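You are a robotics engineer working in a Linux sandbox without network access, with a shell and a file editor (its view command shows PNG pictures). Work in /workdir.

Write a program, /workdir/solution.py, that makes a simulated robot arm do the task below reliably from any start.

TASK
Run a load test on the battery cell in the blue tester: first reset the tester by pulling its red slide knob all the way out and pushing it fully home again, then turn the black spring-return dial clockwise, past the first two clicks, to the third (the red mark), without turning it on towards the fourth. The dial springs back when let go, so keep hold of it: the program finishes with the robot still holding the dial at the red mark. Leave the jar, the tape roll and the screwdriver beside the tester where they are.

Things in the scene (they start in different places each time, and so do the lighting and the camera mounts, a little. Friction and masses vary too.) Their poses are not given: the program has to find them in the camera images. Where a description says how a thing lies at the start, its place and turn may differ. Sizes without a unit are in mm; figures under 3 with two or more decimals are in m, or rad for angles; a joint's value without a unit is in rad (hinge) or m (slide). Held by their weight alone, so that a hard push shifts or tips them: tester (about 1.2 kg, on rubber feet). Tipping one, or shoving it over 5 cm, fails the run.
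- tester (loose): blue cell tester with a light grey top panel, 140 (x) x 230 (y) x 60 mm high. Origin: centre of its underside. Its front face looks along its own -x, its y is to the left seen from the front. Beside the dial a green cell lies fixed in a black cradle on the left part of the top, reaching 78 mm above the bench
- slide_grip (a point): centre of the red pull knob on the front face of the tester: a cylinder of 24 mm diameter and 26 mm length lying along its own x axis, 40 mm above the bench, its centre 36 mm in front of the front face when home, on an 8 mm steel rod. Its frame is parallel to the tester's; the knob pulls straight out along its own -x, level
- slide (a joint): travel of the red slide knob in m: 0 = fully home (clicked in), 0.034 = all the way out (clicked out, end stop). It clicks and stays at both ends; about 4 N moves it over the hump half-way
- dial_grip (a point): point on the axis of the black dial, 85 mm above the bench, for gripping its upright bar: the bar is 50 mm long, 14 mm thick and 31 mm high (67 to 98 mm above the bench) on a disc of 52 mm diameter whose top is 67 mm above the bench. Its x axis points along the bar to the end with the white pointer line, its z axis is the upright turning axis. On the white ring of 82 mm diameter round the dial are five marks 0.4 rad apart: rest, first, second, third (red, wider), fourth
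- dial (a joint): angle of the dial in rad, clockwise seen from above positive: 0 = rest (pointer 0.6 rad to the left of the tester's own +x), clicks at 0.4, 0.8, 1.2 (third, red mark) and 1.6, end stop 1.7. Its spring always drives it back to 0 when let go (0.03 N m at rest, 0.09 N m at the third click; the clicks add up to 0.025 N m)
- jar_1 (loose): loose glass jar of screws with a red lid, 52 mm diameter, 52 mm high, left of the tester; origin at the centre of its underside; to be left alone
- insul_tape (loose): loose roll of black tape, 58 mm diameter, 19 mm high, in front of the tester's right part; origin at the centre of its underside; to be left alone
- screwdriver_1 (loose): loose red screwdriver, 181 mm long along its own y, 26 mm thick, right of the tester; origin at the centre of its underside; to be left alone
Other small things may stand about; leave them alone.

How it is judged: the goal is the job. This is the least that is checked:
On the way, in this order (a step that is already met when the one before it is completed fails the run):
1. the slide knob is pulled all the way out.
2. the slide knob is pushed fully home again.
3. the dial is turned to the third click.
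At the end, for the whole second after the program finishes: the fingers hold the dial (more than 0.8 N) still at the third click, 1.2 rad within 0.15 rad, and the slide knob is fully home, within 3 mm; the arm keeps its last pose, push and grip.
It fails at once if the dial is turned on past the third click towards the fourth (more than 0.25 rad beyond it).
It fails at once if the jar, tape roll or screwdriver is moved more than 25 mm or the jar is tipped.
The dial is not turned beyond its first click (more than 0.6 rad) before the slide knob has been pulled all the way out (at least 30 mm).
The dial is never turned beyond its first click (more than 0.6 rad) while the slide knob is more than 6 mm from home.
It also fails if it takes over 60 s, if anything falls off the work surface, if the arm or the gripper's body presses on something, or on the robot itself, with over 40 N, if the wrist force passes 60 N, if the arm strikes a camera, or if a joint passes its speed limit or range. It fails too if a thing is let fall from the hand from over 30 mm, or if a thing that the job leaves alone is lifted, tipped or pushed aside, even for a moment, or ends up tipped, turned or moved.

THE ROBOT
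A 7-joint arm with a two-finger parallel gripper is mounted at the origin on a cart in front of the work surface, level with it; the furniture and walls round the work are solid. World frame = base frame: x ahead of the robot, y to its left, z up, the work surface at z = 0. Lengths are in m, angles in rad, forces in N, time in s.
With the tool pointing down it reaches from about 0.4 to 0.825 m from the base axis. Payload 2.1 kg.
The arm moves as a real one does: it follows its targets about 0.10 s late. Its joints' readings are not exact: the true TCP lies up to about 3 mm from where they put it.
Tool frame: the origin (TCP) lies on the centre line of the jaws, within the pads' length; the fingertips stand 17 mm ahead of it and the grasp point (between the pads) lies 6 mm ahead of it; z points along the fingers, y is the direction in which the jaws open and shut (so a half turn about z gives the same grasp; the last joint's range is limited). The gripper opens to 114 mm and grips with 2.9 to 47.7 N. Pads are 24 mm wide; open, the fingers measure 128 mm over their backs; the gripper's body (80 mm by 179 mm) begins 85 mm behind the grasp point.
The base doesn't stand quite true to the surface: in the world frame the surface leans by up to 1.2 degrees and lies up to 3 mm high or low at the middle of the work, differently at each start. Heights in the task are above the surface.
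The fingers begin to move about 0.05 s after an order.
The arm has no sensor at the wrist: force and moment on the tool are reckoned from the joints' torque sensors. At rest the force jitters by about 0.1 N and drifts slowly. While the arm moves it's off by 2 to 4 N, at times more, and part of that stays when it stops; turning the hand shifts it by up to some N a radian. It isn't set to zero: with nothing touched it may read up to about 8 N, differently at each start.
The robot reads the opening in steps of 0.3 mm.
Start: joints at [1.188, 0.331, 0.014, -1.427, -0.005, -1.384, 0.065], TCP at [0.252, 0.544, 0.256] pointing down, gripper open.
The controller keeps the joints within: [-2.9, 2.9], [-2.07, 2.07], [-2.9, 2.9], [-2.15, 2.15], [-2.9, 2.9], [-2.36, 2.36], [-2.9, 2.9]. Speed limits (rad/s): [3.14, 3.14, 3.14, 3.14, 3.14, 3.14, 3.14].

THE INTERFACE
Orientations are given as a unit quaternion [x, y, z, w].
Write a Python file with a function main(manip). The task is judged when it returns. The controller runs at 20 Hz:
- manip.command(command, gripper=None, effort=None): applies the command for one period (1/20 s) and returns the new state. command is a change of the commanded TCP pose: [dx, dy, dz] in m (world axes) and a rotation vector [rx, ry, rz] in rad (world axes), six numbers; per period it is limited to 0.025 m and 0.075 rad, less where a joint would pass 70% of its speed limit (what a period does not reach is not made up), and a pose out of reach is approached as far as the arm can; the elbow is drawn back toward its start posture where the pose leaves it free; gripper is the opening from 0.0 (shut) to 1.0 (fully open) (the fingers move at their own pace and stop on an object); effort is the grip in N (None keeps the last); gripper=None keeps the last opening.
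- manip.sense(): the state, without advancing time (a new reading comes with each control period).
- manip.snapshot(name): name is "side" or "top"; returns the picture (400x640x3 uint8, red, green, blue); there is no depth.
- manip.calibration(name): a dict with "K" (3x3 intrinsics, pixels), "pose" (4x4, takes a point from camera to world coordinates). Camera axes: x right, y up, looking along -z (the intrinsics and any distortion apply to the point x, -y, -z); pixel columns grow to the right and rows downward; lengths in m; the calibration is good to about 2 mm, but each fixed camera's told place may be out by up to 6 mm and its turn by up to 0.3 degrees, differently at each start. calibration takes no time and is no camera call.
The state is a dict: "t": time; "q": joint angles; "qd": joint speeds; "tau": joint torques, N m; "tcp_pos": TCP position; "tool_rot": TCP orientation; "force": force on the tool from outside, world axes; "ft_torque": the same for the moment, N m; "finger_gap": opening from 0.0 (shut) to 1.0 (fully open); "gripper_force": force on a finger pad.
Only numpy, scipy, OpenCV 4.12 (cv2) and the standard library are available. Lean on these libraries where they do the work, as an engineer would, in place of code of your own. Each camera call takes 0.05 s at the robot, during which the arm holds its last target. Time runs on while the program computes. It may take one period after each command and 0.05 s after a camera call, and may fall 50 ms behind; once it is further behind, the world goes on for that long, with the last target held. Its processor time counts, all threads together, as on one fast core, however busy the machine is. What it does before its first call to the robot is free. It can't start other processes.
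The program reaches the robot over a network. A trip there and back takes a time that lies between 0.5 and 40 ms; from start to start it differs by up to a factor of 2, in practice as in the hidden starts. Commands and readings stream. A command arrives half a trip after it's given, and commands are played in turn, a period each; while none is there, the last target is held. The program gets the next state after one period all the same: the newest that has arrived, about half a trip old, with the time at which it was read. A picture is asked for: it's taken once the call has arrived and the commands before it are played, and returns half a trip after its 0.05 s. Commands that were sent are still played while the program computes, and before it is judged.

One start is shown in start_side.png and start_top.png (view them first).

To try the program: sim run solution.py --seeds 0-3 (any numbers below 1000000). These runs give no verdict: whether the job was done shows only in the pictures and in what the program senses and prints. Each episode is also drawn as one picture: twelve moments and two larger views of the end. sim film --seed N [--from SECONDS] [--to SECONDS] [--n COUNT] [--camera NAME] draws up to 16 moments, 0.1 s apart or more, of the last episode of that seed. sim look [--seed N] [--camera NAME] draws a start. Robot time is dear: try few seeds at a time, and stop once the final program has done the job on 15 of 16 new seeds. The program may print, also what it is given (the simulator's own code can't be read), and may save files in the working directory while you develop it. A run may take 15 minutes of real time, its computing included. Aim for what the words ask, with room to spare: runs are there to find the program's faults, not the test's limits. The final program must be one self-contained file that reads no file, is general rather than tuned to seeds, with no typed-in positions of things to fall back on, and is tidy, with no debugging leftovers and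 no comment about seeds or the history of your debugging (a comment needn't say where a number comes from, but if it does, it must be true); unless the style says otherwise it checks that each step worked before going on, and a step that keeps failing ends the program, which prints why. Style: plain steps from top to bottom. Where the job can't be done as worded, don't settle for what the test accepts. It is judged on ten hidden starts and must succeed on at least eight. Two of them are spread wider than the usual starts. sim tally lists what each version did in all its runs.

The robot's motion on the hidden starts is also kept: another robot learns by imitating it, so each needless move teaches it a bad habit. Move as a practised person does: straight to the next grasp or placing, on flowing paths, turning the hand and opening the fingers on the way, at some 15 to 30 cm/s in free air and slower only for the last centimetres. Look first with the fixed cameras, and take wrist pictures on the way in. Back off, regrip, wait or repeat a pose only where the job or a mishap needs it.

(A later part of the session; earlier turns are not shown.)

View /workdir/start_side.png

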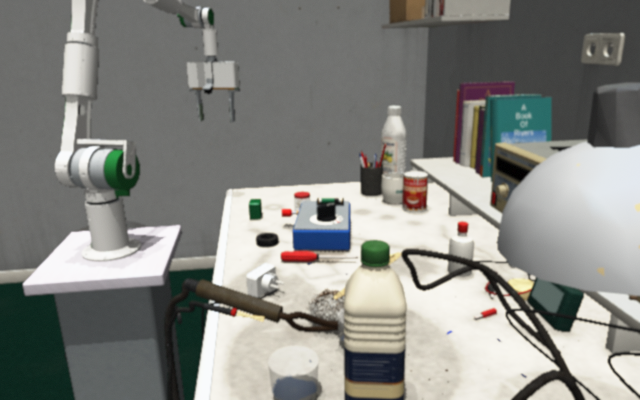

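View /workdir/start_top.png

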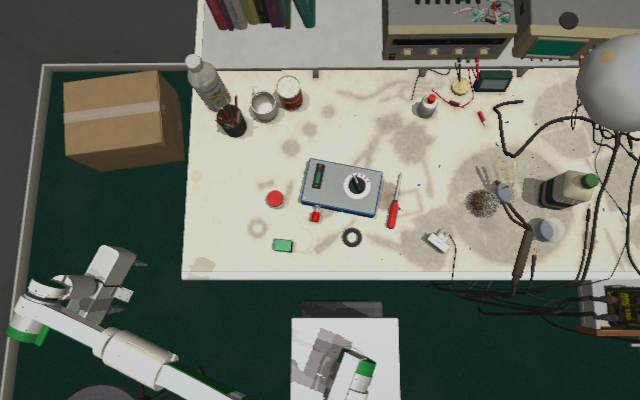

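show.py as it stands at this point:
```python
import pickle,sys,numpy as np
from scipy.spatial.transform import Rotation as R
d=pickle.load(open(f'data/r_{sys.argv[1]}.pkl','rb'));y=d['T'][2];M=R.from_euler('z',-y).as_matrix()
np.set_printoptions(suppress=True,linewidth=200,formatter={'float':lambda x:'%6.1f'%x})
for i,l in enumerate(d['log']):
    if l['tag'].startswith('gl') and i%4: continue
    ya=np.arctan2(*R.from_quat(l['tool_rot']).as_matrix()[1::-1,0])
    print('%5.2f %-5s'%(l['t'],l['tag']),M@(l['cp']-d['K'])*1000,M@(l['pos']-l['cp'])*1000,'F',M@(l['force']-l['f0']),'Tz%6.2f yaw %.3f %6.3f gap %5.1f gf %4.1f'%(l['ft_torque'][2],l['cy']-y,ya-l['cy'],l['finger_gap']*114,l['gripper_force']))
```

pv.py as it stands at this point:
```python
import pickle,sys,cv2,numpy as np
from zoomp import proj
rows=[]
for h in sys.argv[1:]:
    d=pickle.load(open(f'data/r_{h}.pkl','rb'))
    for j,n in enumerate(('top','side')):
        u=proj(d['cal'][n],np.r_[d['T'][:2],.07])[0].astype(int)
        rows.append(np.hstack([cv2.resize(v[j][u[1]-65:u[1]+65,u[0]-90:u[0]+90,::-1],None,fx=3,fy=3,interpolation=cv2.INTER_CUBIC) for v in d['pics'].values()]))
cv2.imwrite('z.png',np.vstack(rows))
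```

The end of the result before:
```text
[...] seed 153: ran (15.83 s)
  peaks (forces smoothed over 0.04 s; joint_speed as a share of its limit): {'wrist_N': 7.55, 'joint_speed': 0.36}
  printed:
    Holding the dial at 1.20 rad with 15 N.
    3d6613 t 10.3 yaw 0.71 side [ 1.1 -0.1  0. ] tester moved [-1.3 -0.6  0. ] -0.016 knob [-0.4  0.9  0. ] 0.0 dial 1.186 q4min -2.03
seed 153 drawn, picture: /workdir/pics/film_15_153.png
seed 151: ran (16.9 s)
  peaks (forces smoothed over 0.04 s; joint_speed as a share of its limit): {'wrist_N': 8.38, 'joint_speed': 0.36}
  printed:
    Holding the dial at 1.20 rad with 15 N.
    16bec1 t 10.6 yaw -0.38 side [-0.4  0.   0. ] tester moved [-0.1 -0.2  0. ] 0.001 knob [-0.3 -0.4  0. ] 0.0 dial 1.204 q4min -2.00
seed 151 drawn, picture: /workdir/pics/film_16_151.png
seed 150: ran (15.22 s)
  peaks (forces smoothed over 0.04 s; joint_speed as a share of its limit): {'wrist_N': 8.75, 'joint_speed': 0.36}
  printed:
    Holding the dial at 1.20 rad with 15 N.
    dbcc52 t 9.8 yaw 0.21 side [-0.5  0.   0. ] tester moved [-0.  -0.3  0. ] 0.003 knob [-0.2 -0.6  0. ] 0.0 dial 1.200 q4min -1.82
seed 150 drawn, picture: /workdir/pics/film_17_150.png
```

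```bash
cd /workdir; python3 show.py a23214 | sed -n '12,100p' | cut -c1-140; python3 show.py 3d6613 | awk 'NR>12 && NR%2' | cut -c1-140; python3 pv.py a23214 8521c5 3d6613 dbcc52; python3 -c "
import cv2,numpy as np
z=cv2.imread('z.png');cv2.imwrite('z.png',np.hstack([z[i*780:(i+1)*780] for i in range(4)]))"
```

View /workdir/z.png

View /workdir/pics/film_17_150.png

```text
 2.41 glide [  -0.1    0.4   30.4] [   1.2   -1.5   18.8] F [   1.0    0.3    0.3] Tz -0.06 yaw 0.000 -0.004 gap  60.0 gf  0.0
 2.61 glide [  -0.0    0.0   11.7] [   1.0   -1.1   12.3] F [   2.0   -0.4    1.6] Tz -0.09 yaw 0.000 -0.007 gap  60.0 gf  0.0
 2.81 glide [  -0.0    0.0    1.7] [   0.2    1.4    5.6] F [   0.9    0.9    1.4] Tz -0.08 yaw 0.000 -0.000 gap  60.0 gf  0.0
 2.96 grasp [   0.0    0.0    0.0] [   0.1    1.0    1.2] F [  -0.9    0.3    1.8] Tz -0.06 yaw 0.000 -0.001 gap  60.0 gf  0.0
 3.01 grasp [   0.0    0.0    0.0] [   0.1    0.9    0.2] F [   0.2   -0.7    1.2] Tz -0.07 yaw 0.000 -0.001 gap  59.7 gf  0.0
 3.06 grasp [   0.0    0.0    0.0] [   0.1    1.0   -0.2] F [  -0.3   -1.0    1.0] Tz -0.08 yaw 0.000 -0.001 gap  57.4 gf  0.0
 3.11 grasp [   0.0    0.0    0.0] [   0.2    0.9   -0.4] F [  -0.2   -0.7   -0.2] Tz -0.08 yaw 0.000 -0.001 gap  54.0 gf  0.0
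 3.16 grasp [  -0.0    0.9    0.0] [   0.2   -0.2   -0.6] F [   0.4   -0.5   -0.4] Tz -0.08 yaw 0.000 -0.001 gap  50.0 gf  0.0
 3.21 grasp [  -0.0    0.7    0.0] [   0.1   -0.1   -0.8] F [   0.1   -0.2   -0.0] Tz -0.08 yaw 0.000 -0.001 gap  46.2 gf  0.0
 3.26 grasp [  -0.0    0.5    0.0] [   0.1    0.3   -1.0] F [   0.3   -0.2   -0.3] Tz -0.08 yaw 0.000 -0.002 gap  42.2 gf  0.0
 3.31 grasp [   0.0    0.8    0.0] [   0.0    0.3   -1.1] F [   0.9   -0.2   -0.5] Tz -0.09 yaw 0.000 -0.002 gap  38.2 gf  0.0
 3.36 grasp [   0.0    1.0    0.0] [  -0.0   -0.1   -1.3] F [   1.3    0.2   -0.4] Tz -0.07 yaw 0.000 -0.002 gap  34.2 gf  0.0
 3.41 grasp [   0.0    1.0    0.0] [  -0.1   -0.3   -1.5] F [   1.6   -0.5   -0.4] Tz -0.04 yaw 0.000 -0.001 gap  30.2 gf  1.0
 3.46 grasp [  -0.0    0.6    0.0] [  -0.2   -1.9   -1.5] F [   1.1    0.7   -1.1] Tz -0.00 yaw 0.000  0.005 gap  26.1 gf  0.8
 3.51 grasp [  -0.0   -1.3    0.0] [  -0.2   -1.1   -1.5] F [   1.4    1.9   -1.3] Tz  0.04 yaw 0.000  0.003 gap  23.8 gf  2.9
 3.56 grasp [  -0.0   -2.2   -2.1] [  -0.2   -0.2    0.6] F [   0.5    1.5   -1.7] Tz  0.09 yaw 0.000  0.002 gap  23.8 gf 15.1
 3.61 grasp [  -0.0   -2.1   -2.1] [  -0.2   -0.3    0.6] F [   0.8    1.2   -0.8] Tz  0.04 yaw 0.000  0.002 gap  23.8 gf 15.0
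 3.66 grasp [  -0.0   -2.1   -2.1] [  -0.2   -0.3    0.5] F [   1.4    1.6    2.8] Tz  0.03 yaw 0.000  0.002 gap  23.8 gf 15.0
 3.71 stroke [  -0.3   -2.0   -1.8] [   0.1   -0.4    0.2] F [   1.2    2.2    3.6] Tz  0.04 yaw 0.000  0.002 gap  23.8 gf 15.0
 3.76 stroke [  -1.2   -1.9   -1.5] [   1.0   -0.5   -0.1] F [   1.1    1.8    3.5] Tz  0.05 yaw 0.000  0.002 gap  23.8 gf 15.0
 3.81 stroke [  -2.7   -1.9   -1.3] [   2.5   -0.5   -0.3] F [   1.2    1.7    3.2] Tz  0.07 yaw 0.000  0.002 gap  23.8 gf 15.0
 3.86 stroke [  -4.6   -1.9   -1.2] [   4.4   -0.5   -0.5] F [   1.1    1.0    2.9] Tz  0.08 yaw 0.000  0.001 gap  23.8 gf 15.0
 3.91 stroke [  -6.8   -2.0   -1.1] [   6.6   -0.4   -0.5] F [   1.3    1.7    2.8] Tz  0.13 yaw 0.000 -0.000 gap  23.8 gf 15.0
 3.96 stroke [  -9.4   -1.9   -1.1] [   8.4   -0.5   -0.4] F [   3.8    2.0    0.9] Tz  0.14 yaw 0.000 -0.001 gap  23.8 gf 15.0
 4.01 stroke [ -12.2   -1.9   -1.3] [   9.1   -0.5   -0.3] F [   2.5    0.8    0.1] Tz  0.13 yaw 0.000 -0.001 gap  23.8 gf 15.0
 4.06 stroke [ -15.1   -2.0   -1.5] [  10.1   -0.4   -0.1] F [   4.2    1.1   -0.2] Tz  0.15 yaw 0.000 -0.002 gap  23.8 gf 15.0
 4.11 stroke [ -18.1   -2.0   -1.6] [  10.7   -0.4    0.0] F [   5.3    0.9   -1.6] Tz  0.15 yaw 0.000 -0.002 gap  23.8 gf 15.0
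 4.16 stroke [ -21.1   -2.0   -1.9] [  10.7   -0.3    0.3] F [   6.2    0.2   -0.2] Tz  0.13 yaw 0.000 -0.002 gap  23.8 gf 15.0
 4.21 stroke [ -24.0   -2.1   -1.9] [   9.7   -0.2    0.3] F [   4.7    1.1    0.5] Tz  0.16 yaw 0.000 -0.002 gap  23.8 gf 15.0
 4.26 stroke [ -26.8   -2.1   -1.9] [   7.4   -0.3    0.2] F [   3.4    0.8    5.3] Tz  0.15 yaw 0.000 -0.002 gap  23.8 gf 15.0
 4.31 stroke [ -29.4   -2.1   -1.5] [   2.5   -0.3   -0.3] F [  -2.0   -0.2    3.5] Tz  0.12 yaw 0.000 -0.002 gap  23.8 gf 15.0
 4.36 stroke [ -31.6   -2.3   -1.3] [   1.4   -0.1   -0.6] F [   2.0   -2.4    5.3] Tz  0.10 yaw 0.000 -0.000 gap  23.8 gf 15.0
 4.41 stroke [ -33.5   -2.5   -1.2] [   2.0    0.1   -0.6] F [   3.6   -2.3    3.1] Tz  0.10 yaw 0.000 -0.000 gap  23.8 gf 15.0
 4.46 stroke [ -35.0   -2.7   -1.1] [   1.6    0.3   -0.6] F [   2.6   -2.6    0.3] Tz  0.08 yaw 0.000 -0.001 gap  23.8 gf 15.0
 4.51 stroke [ -35.9   -2.9   -1.4] [   1.7    0.5   -0.4] F [   2.6   -2.4    1.4] Tz  0.10 yaw 0.000 -0.001 gap  23.8 gf 15.0
 4.56 stroke [ -36.2   -2.9   -1.5] [   2.0    0.6   -0.3] F [   3.4   -1.8    1.6] Tz  0.12 yaw 0.000 -0.001 gap  23.8 gf 15.0
 4.61 stroke [ -35.9   -2.9   -1.5] [   1.6    0.6   -0.3] F [   4.1   -1.2    1.7] Tz  0.12 yaw 0.000 -0.001 gap  23.8 gf 15.0
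 4.66 stroke [ -34.9   -2.9   -1.6] [   0.7    0.5   -0.2] F [   5.0   -1.4    1.0] Tz  0.12 yaw 0.000 -0.001 gap  23.8 gf 15.0
 4.71 stroke [ -33.4   -2.8   -1.6] [  -0.9    0.5   -0.2] F [   5.2   -1.2    1.2] Tz  0.12 yaw 0.000 -0.001 gap  23.8 gf 15.0
 4.76 stroke [ -31.4   -2.8   -1.7] [  -2.8    0.4   -0.1] F [   5.2   -1.3    1.3] Tz  0.11 yaw 0.000 -0.001 gap  23.8 gf 15.0
 4.81 stroke [ -29.0   -2.8   -1.7] [  -5.2    0.4   -0.1] F [   4.4   -1.6    0.9] Tz  0.10 yaw 0.000 -0.001 gap  23.8 gf 15.0
 4.86 stroke [ -26.4   -2.8   -1.7] [  -7.9    0.4   -0.1] F [   3.9   -1.1    1.4] Tz  0.10 yaw 0.000 -0.001 gap  23.8 gf 15.0
 4.91 stroke [ -23.4   -2.8   -1.7] [ -10.8    0.4   -0.0] F [   2.7   -0.6    1.0] Tz  0.09 yaw 0.000 -0.001 gap  23.8 gf 15.0
 4.96 stroke [ -20.4   -2.7   -1.7] [ -12.5    0.3   -0.1] F [   0.6   -0.5    3.5] Tz  0.10 yaw 0.000 -0.001 gap  23.8 gf 15.0
 5.01 stroke [ -17.2   -2.7   -1.5] [ -12.7    0.3   -0.3] F [  -2.1   -1.1    3.0] Tz  0.13 yaw 0.000  0.000 gap  23.8 gf 15.0
 5.06 stroke [ -14.1   -2.7   -1.4] [ -13.3    0.3   -0.4] F [  -3.3    0.1    3.2] Tz  0.13 yaw 0.000 -0.000 gap  23.8 gf 15.0
 5.11 stroke [ -11.0   -2.6   -1.3] [ -13.6    0.2   -0.5] F [  -3.9    0.2    3.2] Tz  0.14 yaw 0.000 -0.001 gap  23.8 gf 15.0
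 5.16 stroke [  -8.1   -2.5   -1.3] [ -13.0    0.1   -0.5] F [  -3.6    0.1    3.5] Tz  0.15 yaw 0.000 -0.001 gap  23.8 gf 15.0
 5.21 stroke [  -5.4   -2.4   -1.2] [ -11.1    0.1   -0.6] F [  -1.2   -1.1    1.0] Tz  0.13 yaw 0.000 -0.000 gap  23.8 gf 15.0
 5.26 stroke [  -3.0   -2.5   -1.3] [  -7.1    0.2   -0.4] F [  -0.1    0.3    1.8] Tz  0.18 yaw 0.000 -0.001 gap  23.8 gf 15.0
 5.31 stroke [  -1.0   -2.4   -1.4] [  -2.7    0.0   -0.1] F [   3.2    1.0   -3.0] Tz  0.18 yaw 0.000 -0.002 gap  23.8 gf 15.0
 5.36 stroke [   0.5   -2.3   -1.7] [  -3.9   -0.0    0.1] F [   0.9    0.3    0.8] Tz  0.19 yaw 0.000 -0.002 gap  23.8 gf 15.0
 5.41 stroke [   1.5   -2.3   -1.8] [  -3.3   -0.1    0.1] F [   0.5    0.6    3.0] Tz  0.18 yaw 0.000 -0.002 gap  23.8 gf 15.0
 5.46 stroke [   1.8   -2.2   -1.6] [  -2.3   -0.1   -0.1] F [   0.2   -0.1    2.7] Tz  0.18 yaw 0.000 -0.002 gap  23.8 gf 15.0
 5.51 stroke [   1.8   -2.3   -1.4] [  -2.3   -0.1   -0.2] F [   0.1   -0.5    2.6] Tz  0.19 yaw 0.000 -0.002 gap  23.8 gf 15.0
 5.56 stroke [   1.8   -2.4   -1.3] [  -2.3    0.0   -0.3] F [  -0.8   -0.1    3.6] Tz  0.18 yaw 0.000 -0.002 gap  23.8 gf 15.0
 5.61 releas [  -0.5   -2.4   -1.2] [   0.3    0.0   -0.5] F [  -1.3   -0.9    3.2] Tz  0.17 yaw 0.000 -0.002 gap  23.8 gf 15.0
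 5.66 releas [  -0.4   -2.5   -1.1] [   0.1    0.1   -0.6] F [  -1.3   -1.2    3.7] Tz  0.14 yaw 0.000 -0.002 gap  23.8 gf  6.0
 5.71 releas [  -0.5   -2.5   -1.1] [   1.6    1.7   -1.7] F [  -0.2   -1.2    0.3] Tz -0.04 yaw 0.000 -0.015 gap  27.6 gf  0.5
 5.76 releas [   0.9   -1.1   -2.4] [   0.1    2.2   -0.6] F [   1.1    1.6   -2.1] Tz -0.06 yaw 0.000 -0.008 gap  33.0 gf  0.0
 5.81 glide [   0.9   -1.1   -0.8] [  -0.3    2.7   -2.3] F [   0.7    1.1   -1.6] Tz -0.06 yaw 0.002 -0.006 gap  39.6 gf  0.0
 6.01 glide [   2.8   -2.8   24.1] [  -3.4    3.3  -21.3] F [  -1.9    1.8   -4.8] Tz -0.02 yaw 0.053 -0.041 gap  49.7 gf  0.0
 6.21 glide [  18.6  -17.6   69.9] [ -13.5   12.7  -31.6] F [  -0.1    1.1   -3.6] Tz -0.07 yaw 0.154 -0.074 gap  50.0 gf  0.0
 6.41 glide [  48.4  -45.5   98.0] [ -20.3   20.5  -16.9] F [   0.9    2.3   -2.9] Tz -0.04 yaw 0.280 -0.091 gap  50.0 gf  0.0
 6.61 glide [  78.3  -73.5  102.5] [ -19.6   19.4   -0.3] F [   0.6    2.0   -3.1] Tz -0.04 yaw 0.410 -0.092 gap  50.0 gf  0.0
 6.81 glide [ 100.5  -94.3   90.3] [ -14.2   13.5   10.5] F [  -0.3    2.6   -2.9] Tz -0.02 yaw 0.521 -0.071 gap  50.0 gf  0.0
 7.01 glide [ 111.5 -104.6   71.3] [  -6.4    4.9   14.5] F [  -0.9    2.3   -2.4] Tz -0.02 yaw 0.589 -0.045 gap  50.0 gf  0.0
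 7.21 glide [ 114.5 -107.4   56.0] [   0.3    0.5   12.6] F [   0.7    0.4   -0.4] Tz -0.08 yaw 0.600 -0.009 gap  50.0 gf  0.0
 7.41 glide [ 114.9 -107.8   48.6] [   0.7    0.4    4.9] F [  -0.1    1.1   -1.1] Tz -0.06 yaw 0.600 -0.002 gap  50.0 gf  0.0
 7.61 grasp [ 114.9 -107.8   48.0] [   0.5    2.4    0.0] F [   1.3   -0.5   -0.4] Tz -0.11 yaw 0.600  0.002 gap  50.0 gf  0.0
 7.66 grasp [ 114.9 -107.8   48.0] [   0.5    1.9   -0.1] F [  -0.1   -0.5   -0.2] Tz -0.10 yaw 0.600  0.001 gap  49.7 gf  0.0
 7.71 grasp [ 114.9 -107.8   48.0] [   0.5    1.5   -0.2] F [  -0.6   -0.5   -0.5] Tz -0.08 yaw 0.600  0.000 gap  47.4 gf  0.0
 7.76 grasp [ 114.9 -107.8   48.0] [   0.4    1.3   -0.4] F [  -0.3   -0.3   -0.2] Tz -0.10 yaw 0.600  0.000 gap  43.9 gf  0.0
 7.81 grasp [ 114.4 -107.1   48.0] [   0.8    0.4   -0.6] F [  -0.2   -0.3    0.3] Tz -0.09 yaw 0.600 -0.000 gap  39.9 gf  0.0
 7.86 grasp [ 114.5 -107.2   48.0] [   0.7    0.3   -0.7] F [  -0.0    0.0    0.8] Tz -0.08 yaw 0.600 -0.001 gap  36.2 gf  0.0
 7.91 grasp [ 114.6 -107.3   48.0] [   0.2    0.5   -1.1] F [  -0.7    0.1    0.1] Tz -0.07 yaw 0.600 -0.001 gap  32.2 gf  0.0
 7.96 grasp [ 114.4 -107.1   48.0] [   0.2    0.5   -1.5] F [   0.2    0.4   -0.3] Tz -0.10 yaw 0.600 -0.001 gap  28.1 gf  0.0
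 8.01 grasp [ 114.2 -106.8   48.0] [   0.4    0.1   -1.6] F [   0.6    0.7   -0.3] Tz -0.09 yaw 0.600 -0.001 gap  24.1 gf  0.0
 8.06 grasp [ 114.3 -106.9   48.0] [   0.2    0.1   -1.8] F [   0.9    0.8   -0.7] Tz -0.10 yaw 0.600 -0.002 gap  20.1 gf  0.0
 8.11 grasp [ 114.3 -106.8   48.0] [  -0.1    0.2   -2.0] F [   1.0    0.2   -0.6] Tz -0.12 yaw 0.600 -0.002 gap  16.1 gf  0.0
 8.16 grasp [ 114.1 -106.7   48.0] [   0.1    0.0   -2.0] F [   0.9    0.6   -1.5] Tz -0.05 yaw 0.600 -0.000 gap  14.4 gf  2.9
 8.21 grasp [ 114.1 -106.7   45.5] [   0.0    0.1    0.6] F [   1.1    0.8   -2.1] Tz -0.01 yaw 0.600 -0.001 gap  14.1 gf 15.1
 8.26 grasp [ 114.1 -106.6   45.3] [   0.1    0.0    0.7] F [   0.9    0.3   -1.3] Tz -0.05 yaw 0.600 -0.001 gap  14.1 gf 14.9
 8.31 grasp [ 114.1 -106.7   45.3] [   0.0    0.1    0.6] F [   0.7    0.6    3.0] Tz -0.05 yaw 0.600 -0.001 gap  14.1 gf 14.9
 8.36 turn_d [ 114.4 -106.5   45.7] [  -0.2   -0.1    0.2] F [   1.0    0.6    3.6] Tz -0.07 yaw 0.596  0.003 gap  14.1 gf 14.9
 8.41 turn_d [ 114.4 -106.4   46.0] [  -0.3   -0.2   -0.1] F [   0.9    0.4    3.5] Tz -0.06 yaw 0.585  0.013 gap  14.1 gf 14.9
 8.46 turn_d [ 114.4 -106.5   46.2] [  -0.3   -0.1   -0.3] F [   0.6   -0.1    2.6] Tz -0.05 yaw 0.566  0.029 gap  14.1 gf 14.9
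 8.51 turn_d [ 114.4 -106.5   46.3] [  -0.2   -0.1   -0.4] F [   0.7    0.0    2.5] Tz -0.05 yaw 0.542  0.045 gap  14.1 gf 14.9
 8.56 turn_d [ 114.4 -106.6   46.3] [  -0.2   -0.1   -0.4] F [   0.4    0.4    1.8] Tz -0.03 yaw 0.511  0.062 gap  14.1 gf 14.9
 2.60 glide [   0.0    0.1   15.8] [  -0.2   -2.3   12.6] F [  -0.0   -2.3   -0.6] Tz -0.53 yaw 0.000 -0.007 gap  60.0 gf  0.0
 3.00 grasp [   0.0    0.0    0.0] [   1.0    1.1    0.8] F [  -0.9   -0.6    0.3] Tz -0.78 yaw 0.000 -0.000 gap  60.0 gf  0.0
 3.10 grasp [   0.0    0.0    0.0] [   0.8    0.9   -0.3] F [  -0.0    0.3   -0.0] Tz -0.75 yaw 0.000 -0.001 gap  56.0 gf  0.0
 3.20 grasp [   0.0    0.8    0.0] [   0.8   -0.1   -0.5] F [   0.2   -0.2    0.6] Tz -0.72 yaw 0.000 -0.001 gap  48.5 gf  0.0
 3.30 grasp [   0.0    0.6    0.0] [   0.4    0.4   -0.8] F [  -1.0   -0.3    0.0] Tz -0.62 yaw 0.000 -0.002 gap  40.8 gf  0.0
 3.40 grasp [   0.0    1.1    0.0] [   0.3   -0.0   -1.1] F [  -1.0   -1.0    1.0] Tz -0.53 yaw 0.000 -0.002 gap  32.7 gf  0.0
 3.50 grasp [   0.0    0.8    0.0] [   0.1   -1.8   -1.1] F [   1.2   -3.0   -1.7] Tz -0.55 yaw 0.000  0.000 gap  24.7 gf  1.0
 3.60 grasp [   0.0   -1.8   -1.5] [  -0.4    0.5    0.3] F [   1.6   -2.6    1.0] Tz -0.39 yaw 0.000 -0.001 gap  23.8 gf 15.0
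 3.70 stroke [  -0.3   -1.9   -1.4] [   0.2    0.6    0.1] F [   0.9   -0.9    3.1] Tz -0.54 yaw 0.000 -0.001 gap  23.8 gf 15.0
 3.80 stroke [  -2.7   -1.7   -1.0] [   2.6    0.3   -0.4] F [   1.5   -0.7    4.6] Tz -0.55 yaw 0.000 -0.001 gap  23.8 gf 15.0
 3.90 stroke [  -6.8   -1.6   -0.6] [   6.7    0.3   -0.8] F [   2.6   -1.2    3.6] Tz -0.49 yaw 0.000 -0.002 gap  23.8 gf 15.0
 4.00 stroke [ -12.2   -1.8   -0.7] [   8.8    0.4   -0.6] F [   3.3   -3.2   -0.6] Tz -0.32 yaw 0.000 -0.001 gap  23.8 gf 15.0
 4.10 stroke [ -18.1   -2.2   -1.2] [  10.3    0.8   -0.1] F [   5.5   -2.8    1.1] Tz -0.58 yaw 0.000  0.001 gap  23.8 gf 15.0
 4.20 stroke [ -24.1   -2.3   -1.1] [   9.0    0.8   -0.2] F [   3.3   -3.0    1.3] Tz -0.32 yaw 0.000  0.000 gap  23.8 gf 15.0
 4.30 stroke [ -29.4   -2.3   -1.1] [   0.9    0.8   -0.4] F [  -1.4   -2.8    8.5] Tz -0.43 yaw 0.000  0.001 gap  23.8 gf 15.0
 4.40 stroke [ -33.6   -2.2   -0.4] [   1.3    0.5   -1.1] F [   1.4   -1.9    2.6] Tz -0.31 yaw 0.000 -0.003 gap  23.8 gf 15.0
 4.50 stroke [ -35.9   -2.3   -0.6] [   2.8    0.6   -0.8] F [   1.1   -2.5    2.3] Tz -0.18 yaw 0.000 -0.003 gap  23.8 gf 15.0
 4.60 stroke [ -36.3   -2.3   -0.9] [   2.3    0.6   -0.4] F [   2.6   -2.3    0.8] Tz -0.24 yaw 0.000 -0.004 gap  23.8 gf 15.0
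 4.70 stroke [ -35.9   -2.3   -1.2] [   1.9    0.6   -0.2] F [   3.7   -1.8    1.1] Tz -0.33 yaw 0.000 -0.003 gap  23.8 gf 15.0
 4.80 stroke [ -33.4   -2.2   -1.2] [  -0.5    0.5   -0.1] F [   3.9   -1.1    1.4] Tz -0.36 yaw 0.000 -0.003 gap  23.8 gf 15.0
 4.90 stroke [ -29.1   -2.1   -1.2] [  -4.9    0.4   -0.1] F [   3.2   -1.1    1.7] Tz -0.30 yaw 0.000 -0.003 gap  23.8 gf 15.0
 5.00 stroke [ -23.5   -2.0   -1.1] [ -10.5    0.3   -0.3] F [   0.1   -0.4    2.4] Tz -0.39 yaw 0.000 -0.005 gap  23.8 gf 15.0
 5.10 stroke [ -17.3   -1.9   -0.8] [ -12.8    0.3   -0.6] F [  -3.2    1.3    5.2] Tz -0.49 yaw 0.000 -0.005 gap  23.8 gf 15.0
 5.20 stroke [ -11.0   -1.6   -0.4] [ -13.9   -0.0   -1.0] F [  -5.5    0.6    7.1] Tz -0.30 yaw 0.000 -0.004 gap  23.8 gf 15.0
 5.30 stroke [  -5.4   -1.7   -0.3] [ -12.1    0.1   -1.1] F [  -3.3   -2.5    3.1] Tz  0.06 yaw 0.000 -0.005 gap  23.8 gf 15.0
 5.40 stroke [  -1.1   -1.8   -0.7] [  -2.8    0.3   -0.4] F [   2.2   -1.1   -4.2] Tz -0.15 yaw 0.000 -0.004 gap  23.8 gf 15.0
 5.50 stroke [   1.4   -1.7   -1.5] [  -2.7    0.3    0.2] F [  -1.9   -0.8    1.9] Tz -0.26 yaw 0.000 -0.003 gap  23.8 gf 15.0
 5.60 stroke [   1.7   -1.8   -1.3] [  -1.7    0.4   -0.1] F [  -2.1   -1.9    2.7] Tz -0.20 yaw 0.000 -0.002 gap  23.8 gf 15.0
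 5.70 releas [  -0.5   -1.9   -1.1] [   0.6    0.5   -0.3] F [  -3.0   -2.0    2.6] Tz -0.14 yaw 0.000 -0.002 gap  23.8 gf 15.0
 5.80 releas [  -0.3   -2.0   -1.4] [   3.5   -0.2   -0.9] F [   0.1   -3.6   -1.7] Tz -0.31 yaw 0.000 -0.010 gap  29.3 gf  0.0
 6.00 glide [   3.0   -3.3    8.4] [  -1.2    1.1  -10.7] F [  -1.2   -2.4   -1.7] Tz -0.30 yaw 0.021 -0.025 gap  48.8 gf  0.0
 6.40 glide [  36.1  -34.0   89.3] [ -15.5   15.6  -21.9] F [   2.1   -1.1   -1.3] Tz -0.70 yaw 0.226 -0.077 gap  50.0 gf  0.0
 6.80 glide [  94.1  -87.5   95.9] [ -13.6   13.1    7.1] F [  -1.1   -0.2   -0.8] Tz -0.96 yaw 0.485 -0.069 gap  50.0 gf  0.0
 7.20 glide [ 113.8 -105.7   59.6] [  -3.4    0.2   10.6] F [   0.4   -1.2    1.6] Tz -0.84 yaw 0.600 -0.013 gap  50.0 gf  0.0
 7.71 grasp [ 114.5 -106.4   48.0] [   1.8    1.5    0.1] F [   2.7   -1.3    0.7] Tz -0.72 yaw 0.600  0.001 gap  50.0 gf  0.0
 7.81 grasp [ 114.5 -106.4   48.0] [   1.2    0.9   -0.2] F [   0.4    1.0    0.3] Tz -0.92 yaw 0.600 -0.001 gap  45.9 gf  0.0
 7.91 grasp [ 114.5 -106.4   48.0] [   0.9    0.6   -0.5] F [   0.3    0.1   -0.0] Tz -0.82 yaw 0.600 -0.002 gap  38.5 gf  0.0
 8.01 grasp [ 114.5 -106.4   48.0] [   0.6    0.4   -0.8] F [   1.0    0.3   -0.8] Tz -0.83 yaw 0.600 -0.002 gap  30.7 gf  0.0
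 8.11 grasp [ 114.6 -106.5   48.0] [   0.4    0.3   -1.0] F [   0.6    0.2   -0.9] Tz -0.84 yaw 0.600 -0.002 gap  22.7 gf  0.0
 8.21 grasp [ 114.6 -106.5   48.0] [  -0.9    1.3   -1.2] F [  -0.5    0.8   -1.7] Tz -0.89 yaw 0.600 -0.007 gap  14.6 gf  0.1
 8.31 grasp [ 113.6 -105.1   46.3] [   0.0   -0.1    0.4] F [  -0.8    0.7    5.1] Tz -0.76 yaw 0.600 -0.001 gap  14.1 gf 15.0
 8.41 turn_d [ 113.4 -105.0   47.3] [   0.2   -0.1   -0.7] F [  -0.9   -0.1    6.1] Tz -0.71 yaw 0.596  0.002 gap  14.1 gf 15.0
 8.51 turn_d [ 113.4 -105.1   47.7] [   0.2   -0.0   -0.9] F [  -0.1   -0.2    3.2] Tz -0.78 yaw 0.566  0.026 gap  14.1 gf 15.0
 8.61 turn_d [ 113.5 -105.0   47.5] [   0.1   -0.1   -0.8] F [  -0.3   -0.2    3.1] Tz -0.78 yaw 0.511  0.056 gap  14.1 gf 15.0
 8.71 turn_d [ 113.5 -105.2   47.2] [   0.1   -0.0   -0.4] F [  -1.2   -0.1    0.1] Tz -0.86 yaw 0.434  0.081 gap  14.1 gf 15.0
 8.81 turn_d [ 113.4 -105.3   46.9] [   0.3    0.0   -0.1] F [  -0.5    0.8    1.3] Tz -0.95 yaw 0.341  0.101 gap  14.1 gf 15.0
 8.91 turn_d [ 113.3 -105.4   46.8] [   0.3    0.0   -0.1] F [  -0.9    0.5    2.5] Tz -0.87 yaw 0.234  0.116 gap  14.1 gf 15.0
 9.01 turn_d [ 113.4 -105.7   47.0] [   0.2    0.2   -0.3] F [  -0.1   -1.8    1.4] Tz -0.46 yaw 0.119  0.127 gap  14.1 gf 15.0
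 9.11 turn_d [ 113.5 -106.0   47.0] [   0.1    0.4   -0.3] F [  -0.5   -2.6    1.5] Tz -0.20 yaw 0.000  0.134 gap  14.1 gf 15.0
 9.21 turn_d [ 113.4 -106.3   47.2] [   0.3    0.5   -0.5] F [  -2.1   -2.1    0.6] Tz -0.13 yaw -0.119  0.135 gap  14.1 gf 15.0
 9.31 turn_d [ 113.3 -106.3   46.8] [   0.4    0.4   -0.1] F [  -0.6   -2.3    0.4] Tz -0.09 yaw -0.234  0.131 gap  14.1 gf 15.0
 9.41 turn_d [ 113.3 -106.5   46.8] [   0.4    0.4   -0.1] F [  -2.2   -2.4    2.5] Tz  0.15 yaw -0.341  0.123 gap  14.1 gf 15.0
 9.51 turn_d [ 113.0 -106.6   47.1] [   0.6    0.4   -0.4] F [  -1.6   -2.7    2.6] Tz  0.25 yaw -0.434  0.110 gap  14.1 gf 15.0
 9.61 turn_d [ 112.9 -107.0   47.1] [   0.6    0.6   -0.4] F [  -2.1   -4.0    2.6] Tz  0.46 yaw -0.511  0.091 gap  14.1 gf 15.0
 9.71 turn_d [ 112.8 -107.2   47.1] [   0.7    0.8   -0.4] F [  -2.2   -1.1    2.4] Tz  0.22 yaw -0.566  0.067 gap  14.1 gf 15.0
 9.81 turn_d [ 112.9 -107.2   47.0] [   0.6    0.7   -0.4] F [  -4.0   -1.5    2.1] Tz  0.57 yaw -0.596  0.040 gap  14.1 gf 15.0
 9.91 turn_d [ 112.5 -107.1   47.1] [   1.0    0.6   -0.5] F [  -3.8   -2.1    3.3] Tz  0.63 yaw -0.600  0.010 gap  14.1 gf 15.0
10.01 turn_d [ 112.5 -107.2   47.3] [   1.0    0.6   -0.6] F [  -2.3   -2.2    5.2] Tz  0.55 yaw -0.600 -0.000 gap  14.1 gf 15.0
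10.11 turn_d [ 112.6 -107.2   47.8] [   0.9    0.7   -1.2] F [  -3.0   -2.6    7.6] Tz  0.66 yaw -0.600 -0.001 gap  14.1 gf 15.0
10.21 turn_d [ 112.6 -107.3   48.2] [   0.9    0.7   -1.6] F [  -3.4   -2.7    6.1] Tz  0.69 yaw -0.600 -0.001 gap  14.1 gf 15.0
10.31 main  [ 112.6 -107.3   48.2] [   1.0    0.8   -1.5] F [  -3.4   -2.6    3.4] Tz  0.65 yaw -0.600 -0.001 gap  14.1 gf 15.0
10.41 main  [ 112.6 -107.3   48.2] [   1.0    0.8   -1.5] F [  -3.6   -2.6    1.7] Tz  0.68 yaw -0.600 -0.001 gap  14.1 gf 15.0
10.51 main  [ 112.6 -107.3   48.2] [   1.0    0.8   -1.5] F [  -3.4   -2.5    1.2] Tz  0.67 yaw -0.600 -0.002 gap  14.1 gf 15.0
10.61 main  [ 112.6 -107.3   48.2] [   0.9    0.8   -1.5] F [  -2.9   -2.5    0.5] Tz  0.63 yaw -0.600 -0.002 gap  14.1 gf 15.0
10.71 main  [ 112.6 -107.3   48.2] [   0.9    0.7   -1.4] F [  -2.9   -2.5   -0.2] Tz  0.65 yaw -0.600 -0.002 gap  14.1 gf 15.0
10.81 main  [ 112.6 -107.3   48.2] [   0.9    0.7   -1.4] F [  -2.7   -2.9   -1.5] Tz  0.69 yaw -0.600 -0.002 gap  14.1 gf 15.0
10.91 main  [ 112.6 -107.3   48.2] [   0.9    0.7   -1.4] F [  -2.5   -3.0   -2.5] Tz  0.70 yaw -0.600 -0.002 gap  14.1 gf 15.0
11.01 main  [ 112.6 -107.3   48.2] [   0.7    0.6   -1.4] F [  -2.6   -2.4   -2.9] Tz  0.64 yaw -0.600 -0.002 gap  14.1 gf 15.0
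11.11 main  [ 112.6 -107.3   48.2] [   0.3    0.5   -1.4] F [  -2.4   -2.6   -3.7] Tz  0.60 yaw -0.600 -0.003 gap  14.1 gf 15.0
11.21 main  [ 112.6 -107.3   48.2] [  -0.2    0.2   -1.4] F [  -1.5   -2.5   -4.5] Tz  0.41 yaw -0.600 -0.003 gap  14.1 gf 15.0
```

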